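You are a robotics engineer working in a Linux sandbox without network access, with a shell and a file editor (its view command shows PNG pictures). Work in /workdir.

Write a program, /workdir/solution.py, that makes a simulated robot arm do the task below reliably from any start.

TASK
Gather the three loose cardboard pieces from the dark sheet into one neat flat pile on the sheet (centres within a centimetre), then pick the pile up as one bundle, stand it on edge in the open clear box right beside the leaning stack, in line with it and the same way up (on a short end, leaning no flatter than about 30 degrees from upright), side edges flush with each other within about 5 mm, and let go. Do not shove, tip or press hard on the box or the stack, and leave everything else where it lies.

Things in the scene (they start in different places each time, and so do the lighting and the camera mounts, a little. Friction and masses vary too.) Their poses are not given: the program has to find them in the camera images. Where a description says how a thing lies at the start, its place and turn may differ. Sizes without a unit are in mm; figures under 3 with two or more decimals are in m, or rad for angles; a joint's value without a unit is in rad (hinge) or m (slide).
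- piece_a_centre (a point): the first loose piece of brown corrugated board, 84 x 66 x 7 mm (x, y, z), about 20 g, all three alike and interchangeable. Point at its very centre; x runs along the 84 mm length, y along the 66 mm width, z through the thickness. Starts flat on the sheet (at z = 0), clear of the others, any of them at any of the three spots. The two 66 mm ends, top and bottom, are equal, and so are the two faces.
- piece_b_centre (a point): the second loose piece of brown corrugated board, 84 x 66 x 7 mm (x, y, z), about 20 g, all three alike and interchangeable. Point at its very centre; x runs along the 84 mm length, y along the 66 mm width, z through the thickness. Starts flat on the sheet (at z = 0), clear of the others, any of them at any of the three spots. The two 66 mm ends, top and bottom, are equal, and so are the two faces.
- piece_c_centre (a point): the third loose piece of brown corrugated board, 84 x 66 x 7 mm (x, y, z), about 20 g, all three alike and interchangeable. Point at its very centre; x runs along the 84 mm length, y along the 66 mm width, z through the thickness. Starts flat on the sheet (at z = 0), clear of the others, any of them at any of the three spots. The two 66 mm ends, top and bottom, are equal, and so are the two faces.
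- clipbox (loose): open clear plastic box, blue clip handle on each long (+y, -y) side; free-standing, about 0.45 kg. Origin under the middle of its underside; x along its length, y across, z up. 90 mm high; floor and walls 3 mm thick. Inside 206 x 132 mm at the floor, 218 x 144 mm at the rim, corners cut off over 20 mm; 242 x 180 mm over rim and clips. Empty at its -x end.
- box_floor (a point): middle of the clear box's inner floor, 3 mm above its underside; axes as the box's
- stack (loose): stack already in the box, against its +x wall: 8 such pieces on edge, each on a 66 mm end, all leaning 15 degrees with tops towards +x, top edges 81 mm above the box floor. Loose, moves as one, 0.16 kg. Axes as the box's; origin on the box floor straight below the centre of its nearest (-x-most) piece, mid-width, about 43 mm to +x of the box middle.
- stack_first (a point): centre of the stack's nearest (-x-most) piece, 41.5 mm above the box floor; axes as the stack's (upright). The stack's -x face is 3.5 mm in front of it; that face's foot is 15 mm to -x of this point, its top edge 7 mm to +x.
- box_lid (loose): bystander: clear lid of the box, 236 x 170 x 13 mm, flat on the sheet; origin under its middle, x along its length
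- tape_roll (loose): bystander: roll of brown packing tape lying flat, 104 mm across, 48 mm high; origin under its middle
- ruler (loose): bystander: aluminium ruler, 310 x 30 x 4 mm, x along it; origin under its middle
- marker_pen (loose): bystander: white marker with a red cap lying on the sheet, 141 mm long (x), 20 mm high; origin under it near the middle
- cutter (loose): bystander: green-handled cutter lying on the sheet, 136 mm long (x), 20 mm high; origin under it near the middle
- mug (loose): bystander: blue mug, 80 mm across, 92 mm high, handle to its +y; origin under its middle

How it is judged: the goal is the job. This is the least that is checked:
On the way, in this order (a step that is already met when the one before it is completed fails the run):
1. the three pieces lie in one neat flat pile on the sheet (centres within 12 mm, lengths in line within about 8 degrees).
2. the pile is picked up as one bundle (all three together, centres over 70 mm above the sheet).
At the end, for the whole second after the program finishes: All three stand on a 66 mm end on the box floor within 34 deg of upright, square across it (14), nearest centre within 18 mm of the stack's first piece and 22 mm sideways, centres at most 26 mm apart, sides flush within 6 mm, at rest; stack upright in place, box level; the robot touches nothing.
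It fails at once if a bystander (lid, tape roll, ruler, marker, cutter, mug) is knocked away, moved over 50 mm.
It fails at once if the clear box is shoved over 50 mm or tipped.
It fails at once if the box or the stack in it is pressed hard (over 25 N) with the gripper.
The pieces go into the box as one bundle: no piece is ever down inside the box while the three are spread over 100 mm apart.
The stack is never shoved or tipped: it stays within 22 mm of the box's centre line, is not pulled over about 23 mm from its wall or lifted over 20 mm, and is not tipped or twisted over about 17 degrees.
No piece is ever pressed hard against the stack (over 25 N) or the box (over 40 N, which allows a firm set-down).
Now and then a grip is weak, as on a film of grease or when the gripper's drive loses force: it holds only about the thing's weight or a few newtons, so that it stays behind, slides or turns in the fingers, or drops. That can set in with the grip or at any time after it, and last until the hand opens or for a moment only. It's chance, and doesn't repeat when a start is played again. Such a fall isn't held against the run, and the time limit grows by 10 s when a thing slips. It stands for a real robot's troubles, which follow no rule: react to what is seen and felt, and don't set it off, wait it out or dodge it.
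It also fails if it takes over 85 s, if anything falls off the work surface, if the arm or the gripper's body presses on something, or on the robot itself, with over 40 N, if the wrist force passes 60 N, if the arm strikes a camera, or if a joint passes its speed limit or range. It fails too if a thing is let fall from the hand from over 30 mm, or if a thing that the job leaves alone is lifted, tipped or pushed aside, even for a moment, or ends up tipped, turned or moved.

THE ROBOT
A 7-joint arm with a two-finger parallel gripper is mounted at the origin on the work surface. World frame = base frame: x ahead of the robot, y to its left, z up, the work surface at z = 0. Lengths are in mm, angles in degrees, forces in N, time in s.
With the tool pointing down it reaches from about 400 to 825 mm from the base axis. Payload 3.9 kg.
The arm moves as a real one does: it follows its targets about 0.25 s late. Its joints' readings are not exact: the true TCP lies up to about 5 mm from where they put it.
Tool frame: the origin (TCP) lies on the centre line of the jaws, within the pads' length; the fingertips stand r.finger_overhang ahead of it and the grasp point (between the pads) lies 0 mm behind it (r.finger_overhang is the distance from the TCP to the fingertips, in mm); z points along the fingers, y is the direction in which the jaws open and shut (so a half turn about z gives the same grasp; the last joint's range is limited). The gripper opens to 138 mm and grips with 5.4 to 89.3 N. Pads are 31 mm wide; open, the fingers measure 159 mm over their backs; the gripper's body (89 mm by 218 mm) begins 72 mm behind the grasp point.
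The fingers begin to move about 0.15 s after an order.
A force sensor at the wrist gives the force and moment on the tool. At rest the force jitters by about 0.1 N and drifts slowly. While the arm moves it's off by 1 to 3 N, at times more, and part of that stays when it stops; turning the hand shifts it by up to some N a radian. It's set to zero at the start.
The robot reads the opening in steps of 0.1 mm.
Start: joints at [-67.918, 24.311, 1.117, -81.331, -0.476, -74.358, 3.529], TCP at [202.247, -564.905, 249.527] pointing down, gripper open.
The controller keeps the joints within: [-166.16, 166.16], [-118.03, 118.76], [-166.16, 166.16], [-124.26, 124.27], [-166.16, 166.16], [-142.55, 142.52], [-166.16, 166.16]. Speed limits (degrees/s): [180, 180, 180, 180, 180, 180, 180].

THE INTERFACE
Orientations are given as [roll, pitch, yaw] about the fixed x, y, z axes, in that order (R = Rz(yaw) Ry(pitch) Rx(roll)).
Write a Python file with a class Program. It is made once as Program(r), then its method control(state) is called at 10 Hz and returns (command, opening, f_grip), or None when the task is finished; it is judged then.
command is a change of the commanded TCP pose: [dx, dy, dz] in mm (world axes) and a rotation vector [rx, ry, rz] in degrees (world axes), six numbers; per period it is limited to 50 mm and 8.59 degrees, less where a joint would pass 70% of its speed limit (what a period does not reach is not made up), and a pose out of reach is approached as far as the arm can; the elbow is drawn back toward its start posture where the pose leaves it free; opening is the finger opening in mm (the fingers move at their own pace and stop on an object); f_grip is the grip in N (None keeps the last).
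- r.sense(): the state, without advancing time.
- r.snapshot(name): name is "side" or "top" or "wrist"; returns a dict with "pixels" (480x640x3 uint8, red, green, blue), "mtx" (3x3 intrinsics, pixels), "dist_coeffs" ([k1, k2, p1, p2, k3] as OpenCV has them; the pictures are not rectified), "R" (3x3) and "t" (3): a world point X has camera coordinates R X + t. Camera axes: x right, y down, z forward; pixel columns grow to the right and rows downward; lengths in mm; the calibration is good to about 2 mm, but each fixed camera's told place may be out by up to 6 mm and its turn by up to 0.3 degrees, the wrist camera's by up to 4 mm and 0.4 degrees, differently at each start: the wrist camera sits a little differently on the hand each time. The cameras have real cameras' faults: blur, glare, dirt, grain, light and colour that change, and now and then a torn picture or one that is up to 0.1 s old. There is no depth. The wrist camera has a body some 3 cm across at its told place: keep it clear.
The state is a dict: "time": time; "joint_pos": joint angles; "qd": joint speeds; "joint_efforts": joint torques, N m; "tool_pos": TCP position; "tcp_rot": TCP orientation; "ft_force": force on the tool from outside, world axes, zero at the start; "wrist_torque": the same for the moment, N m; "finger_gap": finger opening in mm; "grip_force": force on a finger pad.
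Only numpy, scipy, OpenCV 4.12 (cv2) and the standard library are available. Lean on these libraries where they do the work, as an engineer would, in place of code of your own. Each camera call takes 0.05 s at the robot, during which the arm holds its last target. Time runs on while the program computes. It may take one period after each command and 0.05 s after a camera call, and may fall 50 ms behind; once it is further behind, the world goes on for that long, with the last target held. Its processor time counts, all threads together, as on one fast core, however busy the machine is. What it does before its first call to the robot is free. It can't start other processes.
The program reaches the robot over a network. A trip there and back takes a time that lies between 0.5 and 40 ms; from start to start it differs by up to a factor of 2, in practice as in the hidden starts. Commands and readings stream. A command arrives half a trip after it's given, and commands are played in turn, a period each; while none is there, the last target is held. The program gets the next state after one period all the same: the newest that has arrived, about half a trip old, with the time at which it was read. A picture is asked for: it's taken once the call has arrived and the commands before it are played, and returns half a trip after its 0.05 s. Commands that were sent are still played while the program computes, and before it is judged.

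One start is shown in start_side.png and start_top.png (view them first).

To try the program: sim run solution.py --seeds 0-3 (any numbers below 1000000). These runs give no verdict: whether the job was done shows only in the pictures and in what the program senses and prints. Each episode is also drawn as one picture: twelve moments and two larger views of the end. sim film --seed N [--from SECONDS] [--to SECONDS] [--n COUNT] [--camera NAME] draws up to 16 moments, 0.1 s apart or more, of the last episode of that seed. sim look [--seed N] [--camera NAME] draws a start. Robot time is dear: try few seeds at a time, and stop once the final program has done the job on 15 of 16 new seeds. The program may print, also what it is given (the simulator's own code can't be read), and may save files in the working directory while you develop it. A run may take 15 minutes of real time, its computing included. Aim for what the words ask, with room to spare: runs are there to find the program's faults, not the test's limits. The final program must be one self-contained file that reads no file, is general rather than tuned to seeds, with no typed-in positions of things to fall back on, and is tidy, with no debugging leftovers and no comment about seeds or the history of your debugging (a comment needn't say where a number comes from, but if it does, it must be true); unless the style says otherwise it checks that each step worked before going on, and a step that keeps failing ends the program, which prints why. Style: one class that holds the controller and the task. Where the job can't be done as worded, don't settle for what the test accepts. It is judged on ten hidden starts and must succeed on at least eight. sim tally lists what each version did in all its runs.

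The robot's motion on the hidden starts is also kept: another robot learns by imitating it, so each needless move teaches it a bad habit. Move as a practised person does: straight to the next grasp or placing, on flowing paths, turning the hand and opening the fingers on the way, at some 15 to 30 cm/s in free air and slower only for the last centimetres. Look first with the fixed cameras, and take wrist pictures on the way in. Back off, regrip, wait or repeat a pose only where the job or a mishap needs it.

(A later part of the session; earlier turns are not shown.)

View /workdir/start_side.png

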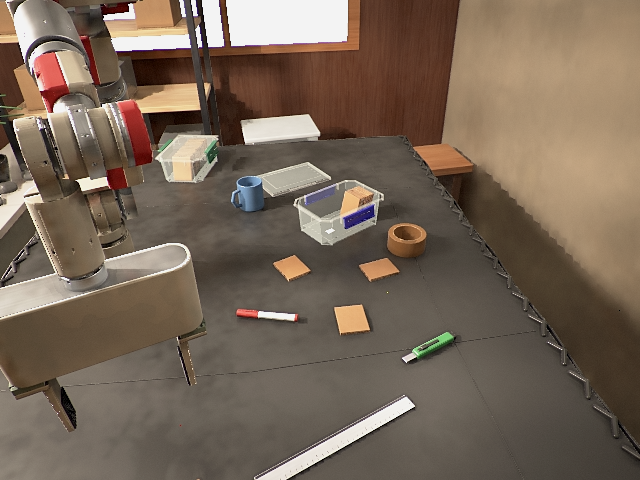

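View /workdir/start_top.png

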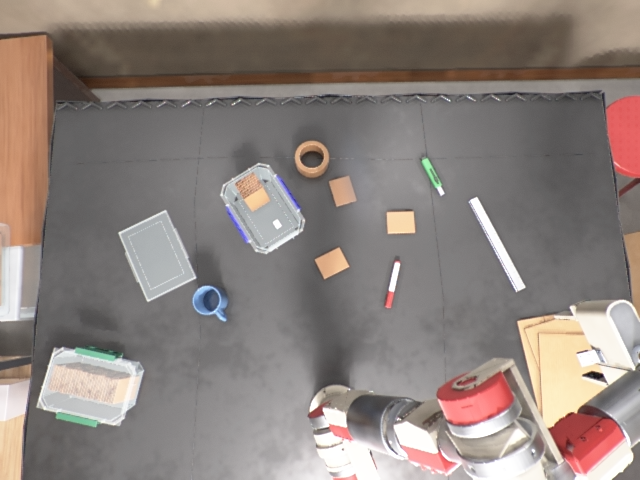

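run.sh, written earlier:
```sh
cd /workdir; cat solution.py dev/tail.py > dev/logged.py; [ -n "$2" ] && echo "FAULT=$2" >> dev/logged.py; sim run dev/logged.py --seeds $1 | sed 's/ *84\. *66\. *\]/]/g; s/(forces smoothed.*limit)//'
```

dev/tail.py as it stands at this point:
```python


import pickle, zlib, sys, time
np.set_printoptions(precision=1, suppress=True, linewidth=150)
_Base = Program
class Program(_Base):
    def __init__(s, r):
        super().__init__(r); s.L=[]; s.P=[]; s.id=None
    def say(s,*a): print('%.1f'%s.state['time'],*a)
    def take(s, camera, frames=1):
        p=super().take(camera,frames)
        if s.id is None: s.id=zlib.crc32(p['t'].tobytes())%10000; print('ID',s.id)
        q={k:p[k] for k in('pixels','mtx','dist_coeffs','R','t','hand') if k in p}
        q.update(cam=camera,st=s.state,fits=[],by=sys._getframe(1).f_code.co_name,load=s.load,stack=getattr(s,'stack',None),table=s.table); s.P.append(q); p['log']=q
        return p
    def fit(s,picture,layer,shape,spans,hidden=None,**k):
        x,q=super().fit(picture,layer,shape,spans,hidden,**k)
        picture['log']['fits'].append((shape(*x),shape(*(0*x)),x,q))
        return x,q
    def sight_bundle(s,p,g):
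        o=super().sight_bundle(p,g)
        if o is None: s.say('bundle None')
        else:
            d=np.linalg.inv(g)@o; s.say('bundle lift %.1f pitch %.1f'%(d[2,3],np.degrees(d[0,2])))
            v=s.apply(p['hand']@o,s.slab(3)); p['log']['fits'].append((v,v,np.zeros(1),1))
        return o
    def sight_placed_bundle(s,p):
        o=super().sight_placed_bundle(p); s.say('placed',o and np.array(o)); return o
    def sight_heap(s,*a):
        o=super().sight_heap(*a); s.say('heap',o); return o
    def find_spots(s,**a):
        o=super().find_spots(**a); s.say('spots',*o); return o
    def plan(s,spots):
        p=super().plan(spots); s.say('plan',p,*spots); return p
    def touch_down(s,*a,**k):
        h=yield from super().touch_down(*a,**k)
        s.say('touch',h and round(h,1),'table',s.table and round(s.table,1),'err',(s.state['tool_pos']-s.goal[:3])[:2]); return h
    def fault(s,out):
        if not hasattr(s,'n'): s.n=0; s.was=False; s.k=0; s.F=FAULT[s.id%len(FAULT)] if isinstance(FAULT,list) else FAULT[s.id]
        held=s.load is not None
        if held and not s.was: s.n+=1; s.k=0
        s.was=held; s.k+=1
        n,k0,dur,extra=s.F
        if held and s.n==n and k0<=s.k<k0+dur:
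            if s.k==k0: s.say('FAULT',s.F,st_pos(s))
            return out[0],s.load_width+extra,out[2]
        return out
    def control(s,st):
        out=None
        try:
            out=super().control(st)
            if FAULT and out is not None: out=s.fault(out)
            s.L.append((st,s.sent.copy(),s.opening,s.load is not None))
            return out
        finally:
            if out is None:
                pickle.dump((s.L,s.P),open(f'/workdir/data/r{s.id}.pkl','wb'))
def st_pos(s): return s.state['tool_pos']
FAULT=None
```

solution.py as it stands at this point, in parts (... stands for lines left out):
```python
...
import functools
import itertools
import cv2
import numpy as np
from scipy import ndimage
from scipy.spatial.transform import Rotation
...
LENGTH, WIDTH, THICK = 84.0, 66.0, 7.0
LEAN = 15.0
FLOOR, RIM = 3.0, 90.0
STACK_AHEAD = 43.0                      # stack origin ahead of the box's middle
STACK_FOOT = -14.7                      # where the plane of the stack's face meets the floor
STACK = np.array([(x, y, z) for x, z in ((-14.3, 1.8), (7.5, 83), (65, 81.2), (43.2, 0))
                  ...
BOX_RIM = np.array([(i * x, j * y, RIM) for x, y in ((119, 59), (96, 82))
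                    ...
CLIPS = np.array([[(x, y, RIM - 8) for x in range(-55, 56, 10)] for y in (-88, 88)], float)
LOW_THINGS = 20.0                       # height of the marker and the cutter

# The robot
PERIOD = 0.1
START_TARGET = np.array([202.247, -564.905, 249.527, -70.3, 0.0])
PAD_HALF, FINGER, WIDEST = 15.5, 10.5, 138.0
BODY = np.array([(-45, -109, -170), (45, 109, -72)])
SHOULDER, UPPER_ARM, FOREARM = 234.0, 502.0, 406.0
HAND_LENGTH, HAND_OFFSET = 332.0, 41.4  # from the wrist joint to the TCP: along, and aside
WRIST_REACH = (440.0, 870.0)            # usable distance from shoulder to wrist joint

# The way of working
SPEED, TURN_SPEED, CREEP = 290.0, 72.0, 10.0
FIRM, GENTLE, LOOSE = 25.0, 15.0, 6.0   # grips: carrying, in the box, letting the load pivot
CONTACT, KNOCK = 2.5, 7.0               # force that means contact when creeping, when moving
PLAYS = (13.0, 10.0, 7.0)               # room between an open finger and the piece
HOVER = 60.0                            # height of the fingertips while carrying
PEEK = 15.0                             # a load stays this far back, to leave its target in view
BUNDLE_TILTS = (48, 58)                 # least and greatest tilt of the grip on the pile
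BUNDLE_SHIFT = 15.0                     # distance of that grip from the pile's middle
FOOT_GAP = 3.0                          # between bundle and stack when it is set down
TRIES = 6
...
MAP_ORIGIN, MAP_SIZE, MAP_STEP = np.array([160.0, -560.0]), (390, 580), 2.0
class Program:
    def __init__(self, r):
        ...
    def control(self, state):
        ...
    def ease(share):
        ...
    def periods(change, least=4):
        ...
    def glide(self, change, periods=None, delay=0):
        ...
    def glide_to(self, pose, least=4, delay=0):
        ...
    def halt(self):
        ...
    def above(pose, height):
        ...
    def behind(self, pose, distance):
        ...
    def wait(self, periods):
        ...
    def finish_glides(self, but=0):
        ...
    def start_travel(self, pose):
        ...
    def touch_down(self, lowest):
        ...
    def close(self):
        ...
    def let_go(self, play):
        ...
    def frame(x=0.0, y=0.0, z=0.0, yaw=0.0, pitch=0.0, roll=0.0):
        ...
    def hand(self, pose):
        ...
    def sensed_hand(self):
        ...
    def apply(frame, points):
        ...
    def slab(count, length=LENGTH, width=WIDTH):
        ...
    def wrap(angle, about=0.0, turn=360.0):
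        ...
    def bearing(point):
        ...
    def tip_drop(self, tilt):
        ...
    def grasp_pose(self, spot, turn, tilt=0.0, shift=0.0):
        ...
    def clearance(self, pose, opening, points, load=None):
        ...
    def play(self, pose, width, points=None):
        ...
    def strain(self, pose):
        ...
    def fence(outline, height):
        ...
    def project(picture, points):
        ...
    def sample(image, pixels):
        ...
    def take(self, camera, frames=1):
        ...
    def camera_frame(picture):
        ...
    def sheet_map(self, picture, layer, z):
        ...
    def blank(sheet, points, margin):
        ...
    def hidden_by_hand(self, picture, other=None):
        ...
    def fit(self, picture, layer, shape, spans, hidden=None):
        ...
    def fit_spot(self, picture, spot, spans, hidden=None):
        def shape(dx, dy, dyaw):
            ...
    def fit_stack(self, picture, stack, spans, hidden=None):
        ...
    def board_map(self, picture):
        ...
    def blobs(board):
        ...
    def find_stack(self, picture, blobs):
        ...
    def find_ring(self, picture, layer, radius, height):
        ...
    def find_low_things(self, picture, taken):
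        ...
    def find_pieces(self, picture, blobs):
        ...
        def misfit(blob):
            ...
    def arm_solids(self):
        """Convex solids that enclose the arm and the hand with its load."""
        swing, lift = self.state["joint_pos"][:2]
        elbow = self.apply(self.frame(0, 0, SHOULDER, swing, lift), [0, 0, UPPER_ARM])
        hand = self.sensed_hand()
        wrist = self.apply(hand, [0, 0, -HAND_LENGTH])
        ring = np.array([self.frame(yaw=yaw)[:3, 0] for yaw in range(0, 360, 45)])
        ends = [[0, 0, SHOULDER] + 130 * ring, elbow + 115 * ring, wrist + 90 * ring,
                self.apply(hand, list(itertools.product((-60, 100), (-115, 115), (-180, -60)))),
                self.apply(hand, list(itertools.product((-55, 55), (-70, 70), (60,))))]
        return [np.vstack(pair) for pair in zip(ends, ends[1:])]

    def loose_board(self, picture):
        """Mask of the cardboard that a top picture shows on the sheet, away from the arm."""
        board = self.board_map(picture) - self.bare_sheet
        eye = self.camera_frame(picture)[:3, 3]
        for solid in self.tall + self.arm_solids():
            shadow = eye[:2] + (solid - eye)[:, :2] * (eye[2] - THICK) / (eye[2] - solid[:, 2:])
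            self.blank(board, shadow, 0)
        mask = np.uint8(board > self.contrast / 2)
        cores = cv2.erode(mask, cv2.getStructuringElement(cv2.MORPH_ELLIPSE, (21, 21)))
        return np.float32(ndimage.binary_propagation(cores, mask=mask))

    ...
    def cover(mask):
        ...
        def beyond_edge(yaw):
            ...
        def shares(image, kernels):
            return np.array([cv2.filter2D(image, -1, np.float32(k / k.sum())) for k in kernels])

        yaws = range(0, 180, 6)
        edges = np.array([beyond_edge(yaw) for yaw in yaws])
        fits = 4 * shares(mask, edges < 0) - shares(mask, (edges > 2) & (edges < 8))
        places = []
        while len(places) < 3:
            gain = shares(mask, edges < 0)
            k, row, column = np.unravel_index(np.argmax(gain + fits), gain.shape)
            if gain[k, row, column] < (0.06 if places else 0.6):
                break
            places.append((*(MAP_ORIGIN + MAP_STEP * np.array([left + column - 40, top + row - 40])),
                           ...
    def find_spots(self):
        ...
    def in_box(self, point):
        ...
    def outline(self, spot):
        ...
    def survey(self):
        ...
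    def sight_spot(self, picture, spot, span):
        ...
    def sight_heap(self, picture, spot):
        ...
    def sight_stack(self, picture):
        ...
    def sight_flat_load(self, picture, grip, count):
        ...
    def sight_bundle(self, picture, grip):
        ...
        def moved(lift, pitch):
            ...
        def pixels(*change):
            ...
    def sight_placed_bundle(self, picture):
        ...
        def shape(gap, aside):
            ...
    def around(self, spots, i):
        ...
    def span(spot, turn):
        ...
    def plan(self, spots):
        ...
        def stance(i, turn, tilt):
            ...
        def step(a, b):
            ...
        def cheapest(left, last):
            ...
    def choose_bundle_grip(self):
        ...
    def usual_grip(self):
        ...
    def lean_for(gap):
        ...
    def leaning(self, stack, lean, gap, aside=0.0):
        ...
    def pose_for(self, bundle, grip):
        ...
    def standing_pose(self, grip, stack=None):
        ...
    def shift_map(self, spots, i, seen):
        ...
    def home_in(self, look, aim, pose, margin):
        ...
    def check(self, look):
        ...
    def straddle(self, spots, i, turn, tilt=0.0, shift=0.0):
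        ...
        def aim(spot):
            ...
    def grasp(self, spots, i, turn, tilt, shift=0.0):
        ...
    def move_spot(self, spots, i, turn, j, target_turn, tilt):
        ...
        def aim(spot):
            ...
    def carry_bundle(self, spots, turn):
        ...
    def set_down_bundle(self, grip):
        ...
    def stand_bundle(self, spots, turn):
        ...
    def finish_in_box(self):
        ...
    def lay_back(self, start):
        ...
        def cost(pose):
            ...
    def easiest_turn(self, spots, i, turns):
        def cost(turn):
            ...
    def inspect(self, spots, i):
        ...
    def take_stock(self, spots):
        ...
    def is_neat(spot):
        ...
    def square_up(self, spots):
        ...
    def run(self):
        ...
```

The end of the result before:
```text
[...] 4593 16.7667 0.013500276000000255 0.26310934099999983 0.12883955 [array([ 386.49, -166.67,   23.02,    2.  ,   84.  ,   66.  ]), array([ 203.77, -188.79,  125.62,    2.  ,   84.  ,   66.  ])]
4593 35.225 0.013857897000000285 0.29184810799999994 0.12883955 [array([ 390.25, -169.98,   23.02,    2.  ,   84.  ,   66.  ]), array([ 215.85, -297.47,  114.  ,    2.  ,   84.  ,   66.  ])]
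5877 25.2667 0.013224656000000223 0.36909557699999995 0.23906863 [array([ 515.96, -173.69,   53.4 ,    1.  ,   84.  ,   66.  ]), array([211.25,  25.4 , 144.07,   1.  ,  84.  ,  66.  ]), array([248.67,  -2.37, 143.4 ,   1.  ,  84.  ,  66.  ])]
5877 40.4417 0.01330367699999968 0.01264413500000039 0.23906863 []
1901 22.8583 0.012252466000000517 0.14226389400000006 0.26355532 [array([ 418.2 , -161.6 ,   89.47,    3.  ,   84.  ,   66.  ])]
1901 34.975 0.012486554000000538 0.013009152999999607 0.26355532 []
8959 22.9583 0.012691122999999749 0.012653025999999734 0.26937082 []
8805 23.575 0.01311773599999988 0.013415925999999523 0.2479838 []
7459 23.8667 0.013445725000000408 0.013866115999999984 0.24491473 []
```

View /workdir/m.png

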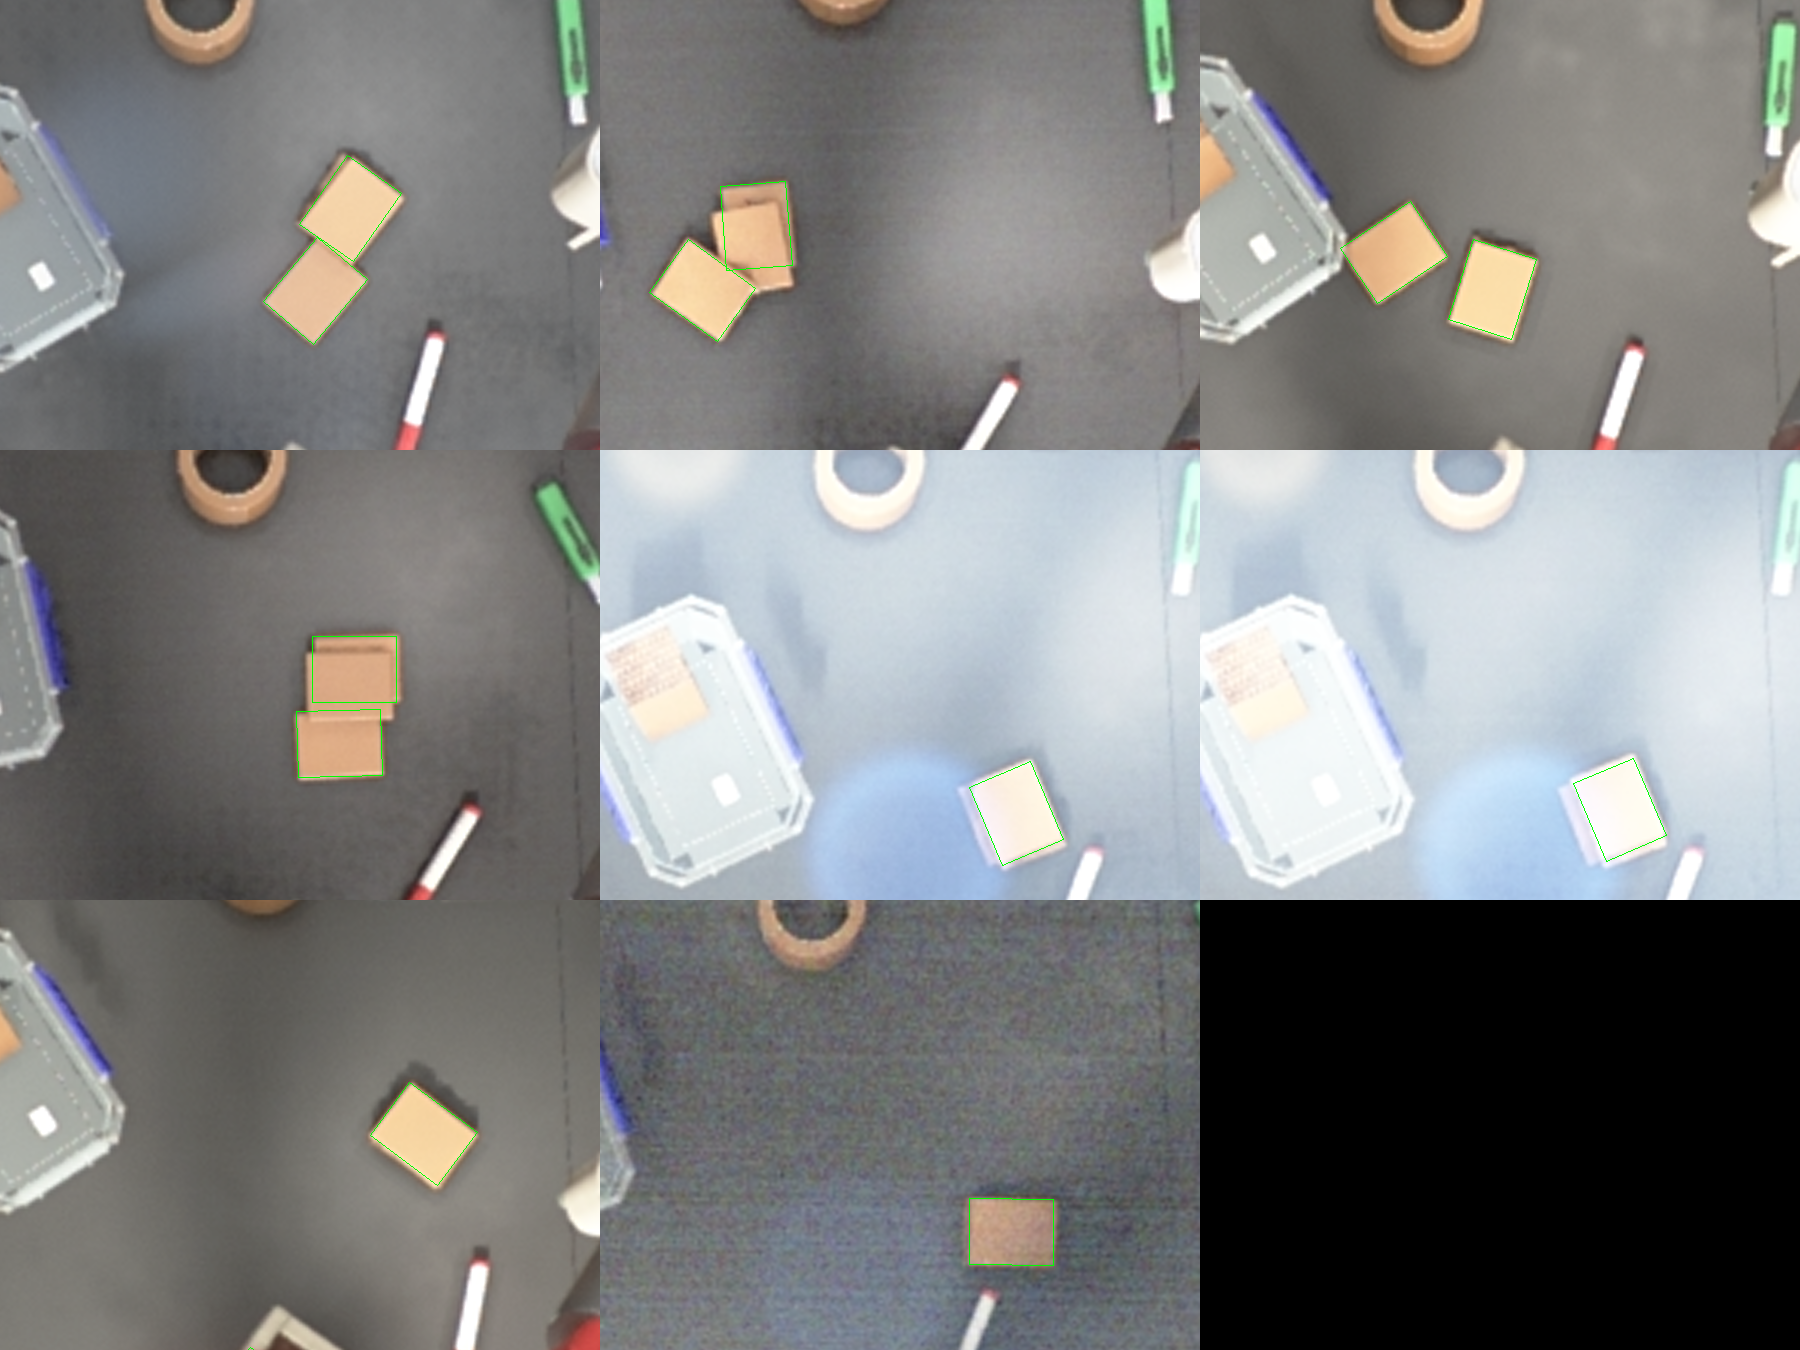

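```bash
cd /workdir; python3 - <<'E'
s=open('solution.py').read()
def rep(a,b):
    global s
    assert s.count(a)>=1,a
    s=s.replace(a,b)
rep("swing, lift), [0, 0, UPPER_ARM])","swing, lift), [0, ELBOW_OFFSET, UPPER_ARM + 30])")
rep("elbow + 115 * ring","elbow + 125 * ring")
rep("SHOULDER, UPPER_ARM, FOREARM = 234.0, 502.0, 406.0","SHOULDER, UPPER_ARM, FOREARM, ELBOW_OFFSET = 234.0, 502.0, 406.0, 65.0")
rep('''        mask = np.uint8(board > self.contrast / 2)
''','''        y, x = MAP_ORIGIN[::-1, None, None] + MAP_STEP * np.indices(board.shape)
        mask = np.uint8((board > self.contrast / 2) & (np.hypot(x, y) > 310))
''')
rep('''            k, row, column = np.unravel_index(np.argmax(gain + fits), gain.shape)
            if gain[k, row, column] < (0.06 if places else 0.6):
                break
''','''            score = np.where(gain > 0.05, gain + fits, 0)
            k, row, column = np.unravel_index(np.argmax(score), score.shape)
            if fits[k, row, column] < 2.9 or score.max() == 0:
                break
''')
open('solution.py','w').write(s)
E
OMP_NUM_THREADS=1 python3 -m dev.t_cover 1861 9488 5617 3169 4593 5877 1901 8959 8805 7459;  sed -i 's/def find_spots(s,\*\*a)/def find_spots(s,**a)/' dev/tail.py; bash dev/run.sh 0,3,8,11 "{1861:(2,8,3,4),9488:(3,12,3,4),4593:(3,5,3,0.25),3169:(2,9,3,4)}"
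```

```text
1861 20.6833 0.018097211000000002 0.23740578499999998 0.20929413 [array([459.14, -65.57, 139.95,   2.  ,  84.  ,  66.  ]), array([ 541.44, -100.14,  145.05,    2.  ,   84.  ,   66.  ])]
9488 22.1583 0.01507655699999999 0.23973454699999996 0.22253394 [array([459.41, 147.44,  53.92,   1.  ,  84.  ,  66.  ]), array([523.97,  93.71,   4.42,   1.  ,  84.  ,  66.  ]), array([491.65,  96.3 ,  91.72,   1.  ,  84.  ,  66.  ])]
5617 20.725 0.015277129 0.23319804900000007 0.21127008 [array([460.93, -42.55, 162.6 ,   2.  ,  84.  ,  66.  ]), array([497.83,  56.07, 123.97,   2.  ,  84.  ,  66.  ])]
5617 35.275 0.015370568000000029 0.014539706999999957 0.21127008 []
3169 16.0917 0.014594615000000033 0.22670685099999988 0.24648894 [array([ 519.05, -102.92,   91.05,    2.  ,   88.55,   89.69]), array([457.74, -89.4 ,  93.97,   2.  ,  84.  ,  66.  ])]
4593 16.7667 0.014742215000000058 0.15525034699999996 0.12883955 [array([ 386.49, -166.67,   23.02,    3.  ,   84.  ,   66.  ])]
4593 35.225 0.015362838000000156 0.1984377300000002 0.12883955 [array([ 395.78, -164.18,  -21.82,    3.  ,  112.04,  120.91])]
5877 25.2667 0.014637767999999607 0.014754398000000002 0.23906863 []
5877 40.4417 0.013989325000000274 0.014918585999999845 0.23906863 []
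1901 22.8583 0.014556148000000046 0.146685438 0.26355532 [array([ 418.2 , -161.6 ,   89.47,    3.  ,   84.  ,   66.  ])]
1901 34.975 0.014964908000000054 0.014763685000000137 0.26355532 []
8959 22.9583 0.015258648999999735 0.01516172700000018 0.26937082 []
8805 23.575 0.015203027000000091 0.01540116799999991 0.2479838 []
7459 23.8667 0.014582327999999922 0.015385918999999859 0.24491473 []
seed 0: ran (34.81 s, 0.36 s of it while the program computed)
  peaks : {'wrist_N': 13.65, 'joint_speed': 0.35}
  printed:
    ID 1861
    0.0 plan (0, 180, 2, 180, 0) [ 465.7 -244.   155.6    1.] [459.2 -66.2 139.9   1.] [ 626.1 -113.8  152.6    1.]
    4.5 touch 11.6 table None err [-0.1  0.1]
    8.2 touch 18.7 table 0.6 err [ 0.5 -0.4]
    8.6 plan (1, 180, 0, 180, 0) [452.9 -63.9 139.9   1.] [ 619.9 -111.6  153.7    2.]
    9.6 touch 11.7 table 0.6 err [ 1.4 -0.1]
    10.9 FAULT (2, 8, 3, 4) [584.7 -99.7  71.9]
    Mishap: the load has left the fingers.
    13.3 spots [540.3 -90.5 148.7   2.] [453.  -62.6 139.5   2.]
    13.3 plan (0, 180, 1, 180, 0) [540.3 -90.5 148.7   2.] [453.  -62.6 139.5   2.]
    17.5 touch 11.5 table 0.7 err [ 0.1 -0. ]
    22.0 touch 18.3 table 0.5 err [ 0.1 -0. ]
    23.6 heap [458.8 -57.  141.1   3.]
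    23.6 plan (0, 180) [458.8 -57.  141.1   3.]
    26.7 touch 18.3 table 0.5 err [0.2 0.6]
    27.9 bundle lift 3.4 pitch 0.5
    29.4 bundle lift 3.2 pitch -1.0
    32.2 touch 61.0 table -0.6 err [0.2 0.2]
    33.4 placed [ 4.9 -2.8]
    The bundle stands beside the stack.
seed 3: ran (63.74 s, 0.99 s of it while the program computed)
  peaks : {'wrist_N': 24.17, 'joint_speed': 0.37}
  printed:
    ID 9488
    0.0 plan (0, 180, 2, 180, 0) [ 423.5 -239.8   88.     1.] [481.6 -69.4 181.3   1.] [ 622.2 -101.8  103.5    1.]
    4.4 touch 11.5 table None err [ 0.2 -0.1]
    8.4 touch 18.6 table 0.5 err [ 0.  -1.1]
    8.8 plan (1, 180, 0, 180, 0) [481.3 -60.9 181.3   1.] [621.9 -93.3 103.5   2.]
    9.7 touch 11.6 table 0.5 err [ 0.5 -0.1]
    14.1 touch 18.5 table 0.6 err [0.2 0. ]
    14.5 plan (0, 180) [481.7 -62.7 181.2   3.]
    16.7 touch 18.4 table 0.6 err [0.5 0.6]
    17.9 bundle lift 2.4 pitch 0.5
    18.4 FAULT (3, 12, 3, 4) [507.3  14.8 185.1]
    Mishap: the load has left the fingers.
    22.2 spots [458.7 154.7  53.9   2.] [509.2 102.4  45.9   2.  123.7 127.6]
    22.2 plan (1, 270, 0, 270, 0) [458.7 154.7  53.9   2.] [509.2 102.4  45.9   2.  123.7 127.6]
    26.8 touch 11.5 table -0.5 err [0.2 0. ]
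    Mishap: the fingers closed to an unexpected 104 mm.
    29.9 spots [440.8 176.8  42.5   3.]
    33.4 heap [440.1 175.5  42.5   3.]
    33.4 plan (0, 0) [440.1 175.5  42.5   3.]
    35.7 touch 62.0 table 0.5 err [  5.  -10.9]
    Mishap: a finger has landed on something.
    38.8 spots [440.8 176.8  42.9   3.]
    42.2 heap [442.3 176.8  42.9   3.]
    42.2 plan (0, 0) [442.3 176.8  42.9   3.]
    43.4 touch 63.6 table 0.5 err [-0.5 -4.4]
    Mishap: a finger has landed on something.
    46.5 spots [440.8 176.8  42.5   3.]
    49.9 heap [442.3 176.8  42.5   3.]
    49.9 plan (0, 0) [442.3 176.8  42.5   3.]
    51.1 touch 58.6 table 0.5 err [ 0.6 -3.2]
    Mishap: a finger has landed on something.
    54.2 spots [440.8 176.8  41.    3.]
    57.6 heap [442.2 176.6  42.5   3.]
    57.6 plan (0, 0) [442.2 176.6  42.5   3.]
    59.0 touch 54.2 table 0.5 err [ 1.3 -3.4]
    Mishap: a finger has landed on something.
    62.1 spots [440.8 176.8  41.3   3.]
    Giving up: the job has gone wrong 6 times
seed 8: ran (84.23 s, 0.69 s of it while the program computed)
  peaks : {'wrist_N': 18.65, 'joint_speed': 0.4}
  printed:
    ID 3169
    0.0 plan (0, 180, 1, 180, 0) [ 481.3 -255.2  160.6    1.] [ 596.2 -155.6  122.5    1.] [455.6 -78.2  74.1   1.]
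    4.7 touch 11.5 table None err [-0.2  0.1]
    8.1 touch 18.6 table 0.5 err [ 0.3 -0.1]
    8.4 plan (0, 180, 1, 180, 0) [ 596.4 -147.2  122.5    2.] [455.9 -69.8  74.1   1.]
    9.4 touch 11.6 table 0.5 err [ 0.2 -0. ]
    10.8 FAULT (2, 9, 3, 4) [ 561.3 -122.5   72. ]
    Mishap: the load has left the fingers.
    13.2 spots [526.1 -93.3  90.1   2.] [454.  -69.9  73.7   2.]
    13.2 plan (1, 270, 0, 270, 0) [526.1 -93.3  90.1   2.] [454.  -69.9  73.7   2.]
    17.6 touch 11.5 table 0.6 err [0.1 0. ]
    Mishap: the load has left the fingers.
    19.7 heap [453.  -75.7  74.1   2.]
    19.7 plan (1, 270, 0, 270, 0) [526.1 -93.3  90.1   2.] [453.  -75.7  74.1   2.]
    22.7 touch 11.4 table 0.5 err [ 0.1 -0. ]
    27.6 touch 18.5 table 0.4 err [ 2.3 -0.3]
    29.2 heap [ 501.9 -103.7   89.6    3.]
    29.2 plan (0, 0) [ 501.9 -103.7   89.6    3.]
    32.2 touch 32.3 table 0.4 err [ 0.6 -0.5]
    Mishap: a finger has landed on something.
    34.3 spots [572.8 -94.7  94.    2.] [ 499.6 -101.8   94.     2.]
    34.3 plan (1, 270, 0, 270, 0) [572.8 -94.7  94.    2.] [ 499.6 -101.8   94.     2.]
    38.3 touch 11.6 table 0.4 err [0.2 0.5]
    43.0 touch 18.6 table 0.6 err [ 0.3 -0.1]
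    44.6 heap [597.5 -96.7  96.9   3.   85.   88.5]
    49.3 touch 11.6 table 0.6 err [0.3 0.1]
    54.0 touch 11.6 table 0.6 err [ 0.1 -0. ]
    54.8 plan (0, 180) [597.8 -97.3  96.9   3.   83.9  66.1]
    58.9 touch 18.3 table 0.6 err [ 0.1 -0.2]
    60.1 bundle None
    60.3 bundle None
    63.4 touch 21.1 table -0.6 err [-0.5  1.2]
    Mishap: the bundle has shifted in the fingers.
    65.4 spots [600.1 -98.7  96.4   3.   87.4  66.5]
    67.6 heap [598.4 -98.5  96.4   3.   96.4  68. ]
    71.2 touch 12.0 table -0.6 err [0.3 3.1]
    72.0 plan (0, 180) [598.4 -98.8  96.4   3.   83.9  68. ]
    75.8 touch 18.3 table 1.0 err [ 0.1 -0.1]
    77.0 bundle lift 6.5 pitch 3.0
    78.8 bundle lift 3.9 pitch -1.5
    81.7 touch 61.8 table -0.6 err [0.9 0. ]
    82.9 placed [ 3.2 -0.2]
    The bundle stands beside the stack.
seed 11: ran (27.92 s, 0.1 s of it while the program computed)
  peaks : {'wrist_N': 17.64, 'joint_speed': 0.39}
  printed:
    ID 4593
    0.0 plan (1, 180, 0, 180, 0) [ 414.  -288.8  179.2    1.] [ 533.6 -252.6  100.3    1.] [ 384.7 -154.4   21.8    1.]
    4.6 touch 11.6 table None err [ 0.1 -0.1]
    9.1 touch 18.5 table 0.6 err [0.2 0. ]
    9.5 plan (0, 180, 1, 0, 20) [ 419.8 -288.3  179.9    2.] [ 390.5 -153.9   21.8    1.]
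    11.4 touch 15.5 table 0.6 err [-1.2 -1.1]
    15.1 touch 22.4 table -0.1 err [-0.  -0.1]
    15.4 plan (0, 0) [ 389.3 -156.2   21.8    3.]
    17.8 touch 18.4 table -0.1 err [-0.   0.8]
    18.6 FAULT (3, 5, 3, 0.25) [ 404.6 -151.8   31.6]
    18.9 bundle None
    19.1 bundle None
    24.6 touch 30.4 table -0.6 err [-4.2 -3.7]
    Mishap: the bundle has shifted in the fingers.
    26.4 spots
    Giving up: there are no pieces on the sheet, and no bundle by the stack
seed 0 drawn, picture: /workdir/pics/film_58_0.png
seed 3 drawn, picture: /workdir/pics/film_58_3.png
seed 8 drawn, picture: /workdir/pics/film_58_8.png
seed 11 drawn, picture: /workdir/pics/film_58_11.png
4 run
```

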